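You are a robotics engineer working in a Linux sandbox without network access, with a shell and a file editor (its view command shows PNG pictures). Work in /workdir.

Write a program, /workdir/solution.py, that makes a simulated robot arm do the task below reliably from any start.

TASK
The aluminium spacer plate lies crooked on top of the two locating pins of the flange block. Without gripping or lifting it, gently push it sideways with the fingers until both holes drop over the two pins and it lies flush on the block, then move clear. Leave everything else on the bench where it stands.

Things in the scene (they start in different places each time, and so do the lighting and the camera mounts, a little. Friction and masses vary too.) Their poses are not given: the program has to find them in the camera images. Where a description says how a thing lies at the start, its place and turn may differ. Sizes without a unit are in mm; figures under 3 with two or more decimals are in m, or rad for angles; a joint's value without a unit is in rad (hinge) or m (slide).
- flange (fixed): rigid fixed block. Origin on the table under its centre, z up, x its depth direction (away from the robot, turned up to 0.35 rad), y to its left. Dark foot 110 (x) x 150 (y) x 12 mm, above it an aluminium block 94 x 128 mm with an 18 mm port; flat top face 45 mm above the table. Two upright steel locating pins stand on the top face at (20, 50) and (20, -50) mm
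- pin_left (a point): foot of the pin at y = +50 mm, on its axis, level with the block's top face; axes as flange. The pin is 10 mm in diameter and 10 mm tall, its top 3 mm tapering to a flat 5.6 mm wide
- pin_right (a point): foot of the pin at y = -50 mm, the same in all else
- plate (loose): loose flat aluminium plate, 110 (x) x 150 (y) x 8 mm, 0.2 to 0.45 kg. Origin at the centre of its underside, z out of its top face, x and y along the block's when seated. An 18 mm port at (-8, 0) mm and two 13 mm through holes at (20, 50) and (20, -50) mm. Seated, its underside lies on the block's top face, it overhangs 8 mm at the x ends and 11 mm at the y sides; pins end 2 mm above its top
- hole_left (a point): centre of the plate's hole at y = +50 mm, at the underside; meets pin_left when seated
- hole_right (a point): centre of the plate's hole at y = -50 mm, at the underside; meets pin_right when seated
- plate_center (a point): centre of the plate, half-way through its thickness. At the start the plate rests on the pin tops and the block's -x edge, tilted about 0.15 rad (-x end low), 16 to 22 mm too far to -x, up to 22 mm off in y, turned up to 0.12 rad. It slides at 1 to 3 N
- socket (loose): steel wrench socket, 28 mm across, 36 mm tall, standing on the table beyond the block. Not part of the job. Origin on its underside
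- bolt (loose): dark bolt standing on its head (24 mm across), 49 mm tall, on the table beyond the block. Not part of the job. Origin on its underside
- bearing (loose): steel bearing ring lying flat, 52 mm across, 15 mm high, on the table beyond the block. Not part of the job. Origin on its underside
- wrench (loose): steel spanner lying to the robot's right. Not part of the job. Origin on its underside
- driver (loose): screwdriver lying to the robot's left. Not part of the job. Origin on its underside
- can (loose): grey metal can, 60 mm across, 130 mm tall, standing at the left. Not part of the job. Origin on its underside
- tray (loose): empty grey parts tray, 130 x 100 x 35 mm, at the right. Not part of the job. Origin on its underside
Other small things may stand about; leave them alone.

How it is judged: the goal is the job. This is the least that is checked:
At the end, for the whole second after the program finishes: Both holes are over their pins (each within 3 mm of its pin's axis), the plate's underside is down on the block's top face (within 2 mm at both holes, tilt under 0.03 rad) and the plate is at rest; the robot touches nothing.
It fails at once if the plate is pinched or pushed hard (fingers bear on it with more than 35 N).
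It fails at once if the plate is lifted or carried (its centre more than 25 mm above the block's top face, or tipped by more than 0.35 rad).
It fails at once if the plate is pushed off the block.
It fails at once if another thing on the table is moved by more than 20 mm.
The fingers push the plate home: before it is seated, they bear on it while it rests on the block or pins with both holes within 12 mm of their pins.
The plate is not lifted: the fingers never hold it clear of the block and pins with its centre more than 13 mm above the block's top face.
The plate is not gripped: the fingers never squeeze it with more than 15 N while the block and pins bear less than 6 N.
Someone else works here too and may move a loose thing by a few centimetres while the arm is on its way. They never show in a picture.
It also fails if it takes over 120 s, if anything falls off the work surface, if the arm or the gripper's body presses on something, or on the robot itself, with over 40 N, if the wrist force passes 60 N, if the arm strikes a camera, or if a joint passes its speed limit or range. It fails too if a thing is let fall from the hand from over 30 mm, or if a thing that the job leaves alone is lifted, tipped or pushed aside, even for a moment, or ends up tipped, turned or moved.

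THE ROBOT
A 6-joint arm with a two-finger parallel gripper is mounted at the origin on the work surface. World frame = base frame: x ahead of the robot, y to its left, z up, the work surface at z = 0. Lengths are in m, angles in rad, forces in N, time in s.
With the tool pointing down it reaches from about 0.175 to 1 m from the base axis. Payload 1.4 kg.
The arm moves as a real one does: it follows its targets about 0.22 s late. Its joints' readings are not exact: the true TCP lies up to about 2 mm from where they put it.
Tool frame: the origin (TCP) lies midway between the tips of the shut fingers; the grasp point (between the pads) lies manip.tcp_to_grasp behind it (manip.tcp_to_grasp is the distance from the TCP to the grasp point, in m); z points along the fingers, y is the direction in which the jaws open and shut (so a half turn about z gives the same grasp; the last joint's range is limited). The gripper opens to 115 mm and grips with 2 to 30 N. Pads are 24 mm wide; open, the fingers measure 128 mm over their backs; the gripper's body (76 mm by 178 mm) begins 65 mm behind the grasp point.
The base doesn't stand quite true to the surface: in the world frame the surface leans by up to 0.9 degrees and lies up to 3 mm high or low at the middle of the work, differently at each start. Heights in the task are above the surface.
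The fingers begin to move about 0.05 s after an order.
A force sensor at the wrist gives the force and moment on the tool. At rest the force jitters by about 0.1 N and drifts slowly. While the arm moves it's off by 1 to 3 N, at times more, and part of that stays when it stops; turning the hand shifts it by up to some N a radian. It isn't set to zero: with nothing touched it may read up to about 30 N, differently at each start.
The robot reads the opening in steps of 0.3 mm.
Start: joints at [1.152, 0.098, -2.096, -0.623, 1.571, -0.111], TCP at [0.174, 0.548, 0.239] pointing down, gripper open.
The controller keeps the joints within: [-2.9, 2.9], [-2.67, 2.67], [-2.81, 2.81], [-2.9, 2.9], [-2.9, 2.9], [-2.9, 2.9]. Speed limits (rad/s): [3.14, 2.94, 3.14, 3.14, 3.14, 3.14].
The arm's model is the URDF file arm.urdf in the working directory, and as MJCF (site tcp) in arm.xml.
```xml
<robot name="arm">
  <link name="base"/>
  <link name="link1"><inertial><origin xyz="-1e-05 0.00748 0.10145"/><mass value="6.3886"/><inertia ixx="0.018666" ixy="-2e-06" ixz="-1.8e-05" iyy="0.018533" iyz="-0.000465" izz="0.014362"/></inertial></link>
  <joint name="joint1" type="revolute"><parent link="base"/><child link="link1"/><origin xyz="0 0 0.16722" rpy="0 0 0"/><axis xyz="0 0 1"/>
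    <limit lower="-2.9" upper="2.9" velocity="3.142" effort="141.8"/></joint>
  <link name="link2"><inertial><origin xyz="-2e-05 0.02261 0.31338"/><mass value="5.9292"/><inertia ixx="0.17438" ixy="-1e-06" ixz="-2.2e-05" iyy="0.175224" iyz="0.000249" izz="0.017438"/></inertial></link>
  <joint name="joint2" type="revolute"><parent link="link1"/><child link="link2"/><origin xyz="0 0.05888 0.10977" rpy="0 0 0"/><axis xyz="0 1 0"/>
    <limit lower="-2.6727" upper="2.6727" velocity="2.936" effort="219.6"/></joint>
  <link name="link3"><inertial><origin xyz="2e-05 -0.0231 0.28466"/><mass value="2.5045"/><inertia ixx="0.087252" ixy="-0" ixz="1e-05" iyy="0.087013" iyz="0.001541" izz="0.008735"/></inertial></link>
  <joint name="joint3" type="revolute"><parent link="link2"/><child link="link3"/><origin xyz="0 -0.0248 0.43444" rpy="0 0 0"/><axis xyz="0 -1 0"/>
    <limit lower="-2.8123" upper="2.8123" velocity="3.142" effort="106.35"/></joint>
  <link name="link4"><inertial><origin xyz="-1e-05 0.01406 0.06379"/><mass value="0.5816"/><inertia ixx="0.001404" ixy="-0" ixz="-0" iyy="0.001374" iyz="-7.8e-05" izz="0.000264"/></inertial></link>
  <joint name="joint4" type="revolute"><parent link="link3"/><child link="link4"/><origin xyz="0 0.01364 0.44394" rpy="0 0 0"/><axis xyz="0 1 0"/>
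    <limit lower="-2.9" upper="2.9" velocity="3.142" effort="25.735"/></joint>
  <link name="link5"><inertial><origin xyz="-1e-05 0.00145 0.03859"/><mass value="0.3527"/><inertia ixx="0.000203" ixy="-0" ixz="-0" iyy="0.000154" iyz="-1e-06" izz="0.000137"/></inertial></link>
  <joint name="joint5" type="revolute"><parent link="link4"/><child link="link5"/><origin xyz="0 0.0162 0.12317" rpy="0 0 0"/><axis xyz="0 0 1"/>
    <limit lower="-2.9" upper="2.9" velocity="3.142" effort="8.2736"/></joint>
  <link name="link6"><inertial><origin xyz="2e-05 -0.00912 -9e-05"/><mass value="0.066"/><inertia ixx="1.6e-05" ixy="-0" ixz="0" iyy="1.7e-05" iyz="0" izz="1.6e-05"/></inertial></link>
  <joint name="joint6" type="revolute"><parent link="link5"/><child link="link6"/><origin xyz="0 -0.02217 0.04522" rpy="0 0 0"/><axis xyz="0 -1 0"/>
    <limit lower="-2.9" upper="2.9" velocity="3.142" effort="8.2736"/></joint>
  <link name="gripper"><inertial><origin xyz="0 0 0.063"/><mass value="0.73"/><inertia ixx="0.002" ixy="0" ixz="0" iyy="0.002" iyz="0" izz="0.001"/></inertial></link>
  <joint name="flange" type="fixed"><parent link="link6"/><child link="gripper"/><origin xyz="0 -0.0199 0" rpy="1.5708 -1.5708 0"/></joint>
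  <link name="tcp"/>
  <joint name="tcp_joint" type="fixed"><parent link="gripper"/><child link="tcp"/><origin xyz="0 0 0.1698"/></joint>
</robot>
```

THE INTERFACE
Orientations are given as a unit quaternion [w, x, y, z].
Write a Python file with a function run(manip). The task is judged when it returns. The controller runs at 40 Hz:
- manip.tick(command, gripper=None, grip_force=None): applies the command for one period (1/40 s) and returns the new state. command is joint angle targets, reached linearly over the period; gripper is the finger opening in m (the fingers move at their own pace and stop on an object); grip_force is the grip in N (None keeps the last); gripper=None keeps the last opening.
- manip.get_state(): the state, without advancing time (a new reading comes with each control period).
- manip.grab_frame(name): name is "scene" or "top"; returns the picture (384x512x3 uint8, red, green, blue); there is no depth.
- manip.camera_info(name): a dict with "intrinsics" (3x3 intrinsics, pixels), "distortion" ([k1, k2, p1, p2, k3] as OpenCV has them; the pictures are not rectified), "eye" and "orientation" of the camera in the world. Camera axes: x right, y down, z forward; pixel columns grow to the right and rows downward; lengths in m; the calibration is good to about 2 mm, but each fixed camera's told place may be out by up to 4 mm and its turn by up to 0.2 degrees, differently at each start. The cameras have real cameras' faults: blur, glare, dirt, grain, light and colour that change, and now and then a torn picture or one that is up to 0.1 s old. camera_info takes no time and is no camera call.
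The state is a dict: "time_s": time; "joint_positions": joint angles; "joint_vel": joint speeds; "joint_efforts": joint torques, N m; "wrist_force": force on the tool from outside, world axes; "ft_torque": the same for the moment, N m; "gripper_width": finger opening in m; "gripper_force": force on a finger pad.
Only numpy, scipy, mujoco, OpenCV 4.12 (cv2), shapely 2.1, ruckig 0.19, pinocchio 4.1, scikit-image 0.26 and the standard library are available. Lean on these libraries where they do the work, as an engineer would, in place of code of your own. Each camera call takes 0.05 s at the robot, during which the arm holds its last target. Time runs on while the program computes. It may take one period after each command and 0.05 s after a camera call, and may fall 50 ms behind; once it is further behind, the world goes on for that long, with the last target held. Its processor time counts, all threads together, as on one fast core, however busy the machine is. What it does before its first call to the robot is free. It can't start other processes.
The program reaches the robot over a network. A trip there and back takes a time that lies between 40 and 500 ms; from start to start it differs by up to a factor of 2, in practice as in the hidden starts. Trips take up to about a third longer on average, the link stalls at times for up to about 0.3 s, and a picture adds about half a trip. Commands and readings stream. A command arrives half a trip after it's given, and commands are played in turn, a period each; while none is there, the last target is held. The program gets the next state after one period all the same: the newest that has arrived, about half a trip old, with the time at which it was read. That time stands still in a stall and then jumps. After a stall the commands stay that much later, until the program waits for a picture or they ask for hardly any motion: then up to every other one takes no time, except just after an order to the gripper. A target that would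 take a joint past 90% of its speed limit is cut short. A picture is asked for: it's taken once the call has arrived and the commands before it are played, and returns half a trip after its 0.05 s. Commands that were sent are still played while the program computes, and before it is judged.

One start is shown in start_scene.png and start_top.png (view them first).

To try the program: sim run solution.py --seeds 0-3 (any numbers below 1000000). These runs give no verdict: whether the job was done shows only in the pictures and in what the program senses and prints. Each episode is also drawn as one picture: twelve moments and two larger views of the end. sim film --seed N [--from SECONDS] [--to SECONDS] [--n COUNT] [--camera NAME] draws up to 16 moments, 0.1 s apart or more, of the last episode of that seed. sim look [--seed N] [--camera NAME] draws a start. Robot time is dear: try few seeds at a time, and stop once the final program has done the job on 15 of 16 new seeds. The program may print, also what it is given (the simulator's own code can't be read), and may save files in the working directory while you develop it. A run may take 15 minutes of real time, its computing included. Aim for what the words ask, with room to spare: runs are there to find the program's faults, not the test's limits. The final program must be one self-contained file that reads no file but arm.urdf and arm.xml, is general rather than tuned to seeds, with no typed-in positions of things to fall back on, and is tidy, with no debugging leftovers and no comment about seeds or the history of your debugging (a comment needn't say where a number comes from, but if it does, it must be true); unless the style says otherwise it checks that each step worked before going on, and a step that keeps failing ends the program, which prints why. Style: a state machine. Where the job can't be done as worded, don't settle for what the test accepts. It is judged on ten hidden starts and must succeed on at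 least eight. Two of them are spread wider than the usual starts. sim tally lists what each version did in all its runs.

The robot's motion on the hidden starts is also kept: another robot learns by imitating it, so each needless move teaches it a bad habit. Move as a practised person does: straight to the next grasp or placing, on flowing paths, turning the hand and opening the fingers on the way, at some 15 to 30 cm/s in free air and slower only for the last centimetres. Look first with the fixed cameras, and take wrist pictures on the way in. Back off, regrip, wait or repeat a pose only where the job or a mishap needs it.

View /workdir/start_scene.png

View /workdir/start_top.png

```bash
cd /workdir; ls -la; cat arm.xml; sim --help; nproc; python -V
```

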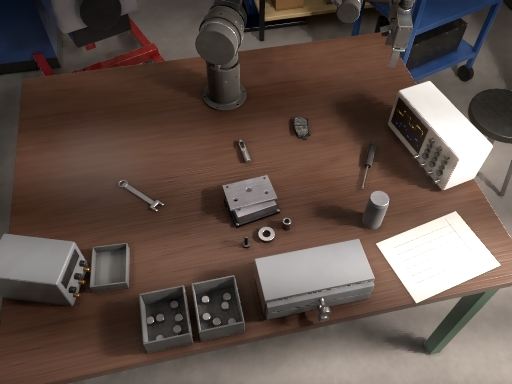

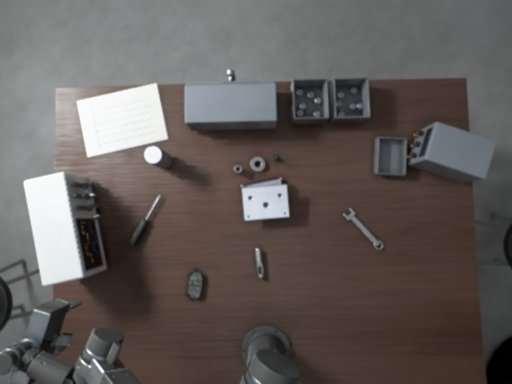

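```text
total 416
drwxr-xr-x  3 agent agent   4096 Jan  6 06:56 .
drwxr-xr-x 23 root  root    4096 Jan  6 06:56 ..
-rw-r--r--  1 agent agent   3050 Jan  1  1970 arm.urdf
-rw-r--r--  1 agent agent   2087 Jan  1  1970 arm.xml
drwxr-xr-x  2 agent agent   4096 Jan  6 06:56 pics
-rw-r--r--  1 agent agent 213773 Jan  1  1970 start_scene.png
-rw-r--r--  1 agent agent 187032 Jan  1  1970 start_top.png
<mujoco model="arm">
  <compiler angle="radian" eulerseq="XYZ"/>
  <worldbody>
    <body name="link1" pos="0 0 0.16722" euler="0 0 0">
      <joint name="joint1" axis="0 0 1" range="-2.9 2.9" armature="4.1"/>
      <inertial pos="-1e-05 0.00748 0.10145" mass="6.3886" fullinertia="0.018666 0.018533 0.014362 -2e-06 -1.8e-05 -0.000465"/>
      <body name="link2" pos="0 0.05888 0.10977" euler="0 0 0">
        <joint name="joint2" axis="0 1 0" range="-2.6727 2.6727" armature="10.9"/>
        <inertial pos="-2e-05 0.02261 0.31338" mass="5.9292" fullinertia="0.17438 0.175224 0.017438 -1e-06 -2.2e-05 0.000249"/>
        <body name="link3" pos="0 -0.0248 0.43444" euler="0 0 0">
          <joint name="joint3" axis="0 -1 0" range="-2.8123 2.8123" armature="3.72"/>
          <inertial pos="2e-05 -0.0231 0.28466" mass="2.5045" fullinertia="0.087252 0.087013 0.008735 -0 1e-05 0.001541"/>
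          <body name="link4" pos="0 0.01364 0.44394" euler="0 0 0">
            <joint name="joint4" axis="0 1 0" range="-2.9 2.9" armature="0.237"/>
            <inertial pos="-1e-05 0.01406 0.06379" mass="0.5816" fullinertia="0.001404 0.001374 0.000264 -0 -0 -7.8e-05"/>
            <body name="link5" pos="0 0.0162 0.12317" euler="0 0 0">
              <joint name="joint5" axis="0 0 1" range="-2.9 2.9" armature="0.0234"/>
              <inertial pos="-1e-05 0.00145 0.03859" mass="0.3527" fullinertia="0.000203 0.000154 0.000137 -0 -0 -1e-06"/>
              <body name="link6" pos="0 -0.02217 0.04522" euler="0 0 0">
                <joint name="joint6" axis="0 -1 0" range="-2.9 2.9" armature="0.0195"/>
                <inertial pos="2e-05 -0.00912 -9e-05" mass="0.066" fullinertia="1.6e-05 1.7e-05 1.6e-05 -0 0 0"/>
                <body name="gripper" pos="0 -0.0199 0" euler="1.5708 -1.5708 0">
                  <inertial pos="0 0 0.063" mass="0.73" diaginertia="0.002 0.002 0.001"/>
                  <site name="tcp" pos="0 0 0.1698"/>
                </body>
              </body>
            </body>
          </body>
        </body>
      </body>
    </body>
  </worldbody>
</mujoco>usage: sim [-h] {run,look,film,tally} ...

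positional arguments:
  {run,look,film,tally}

options:
  -h, --help            show this help message and exit
4
Python 3.13.15
```

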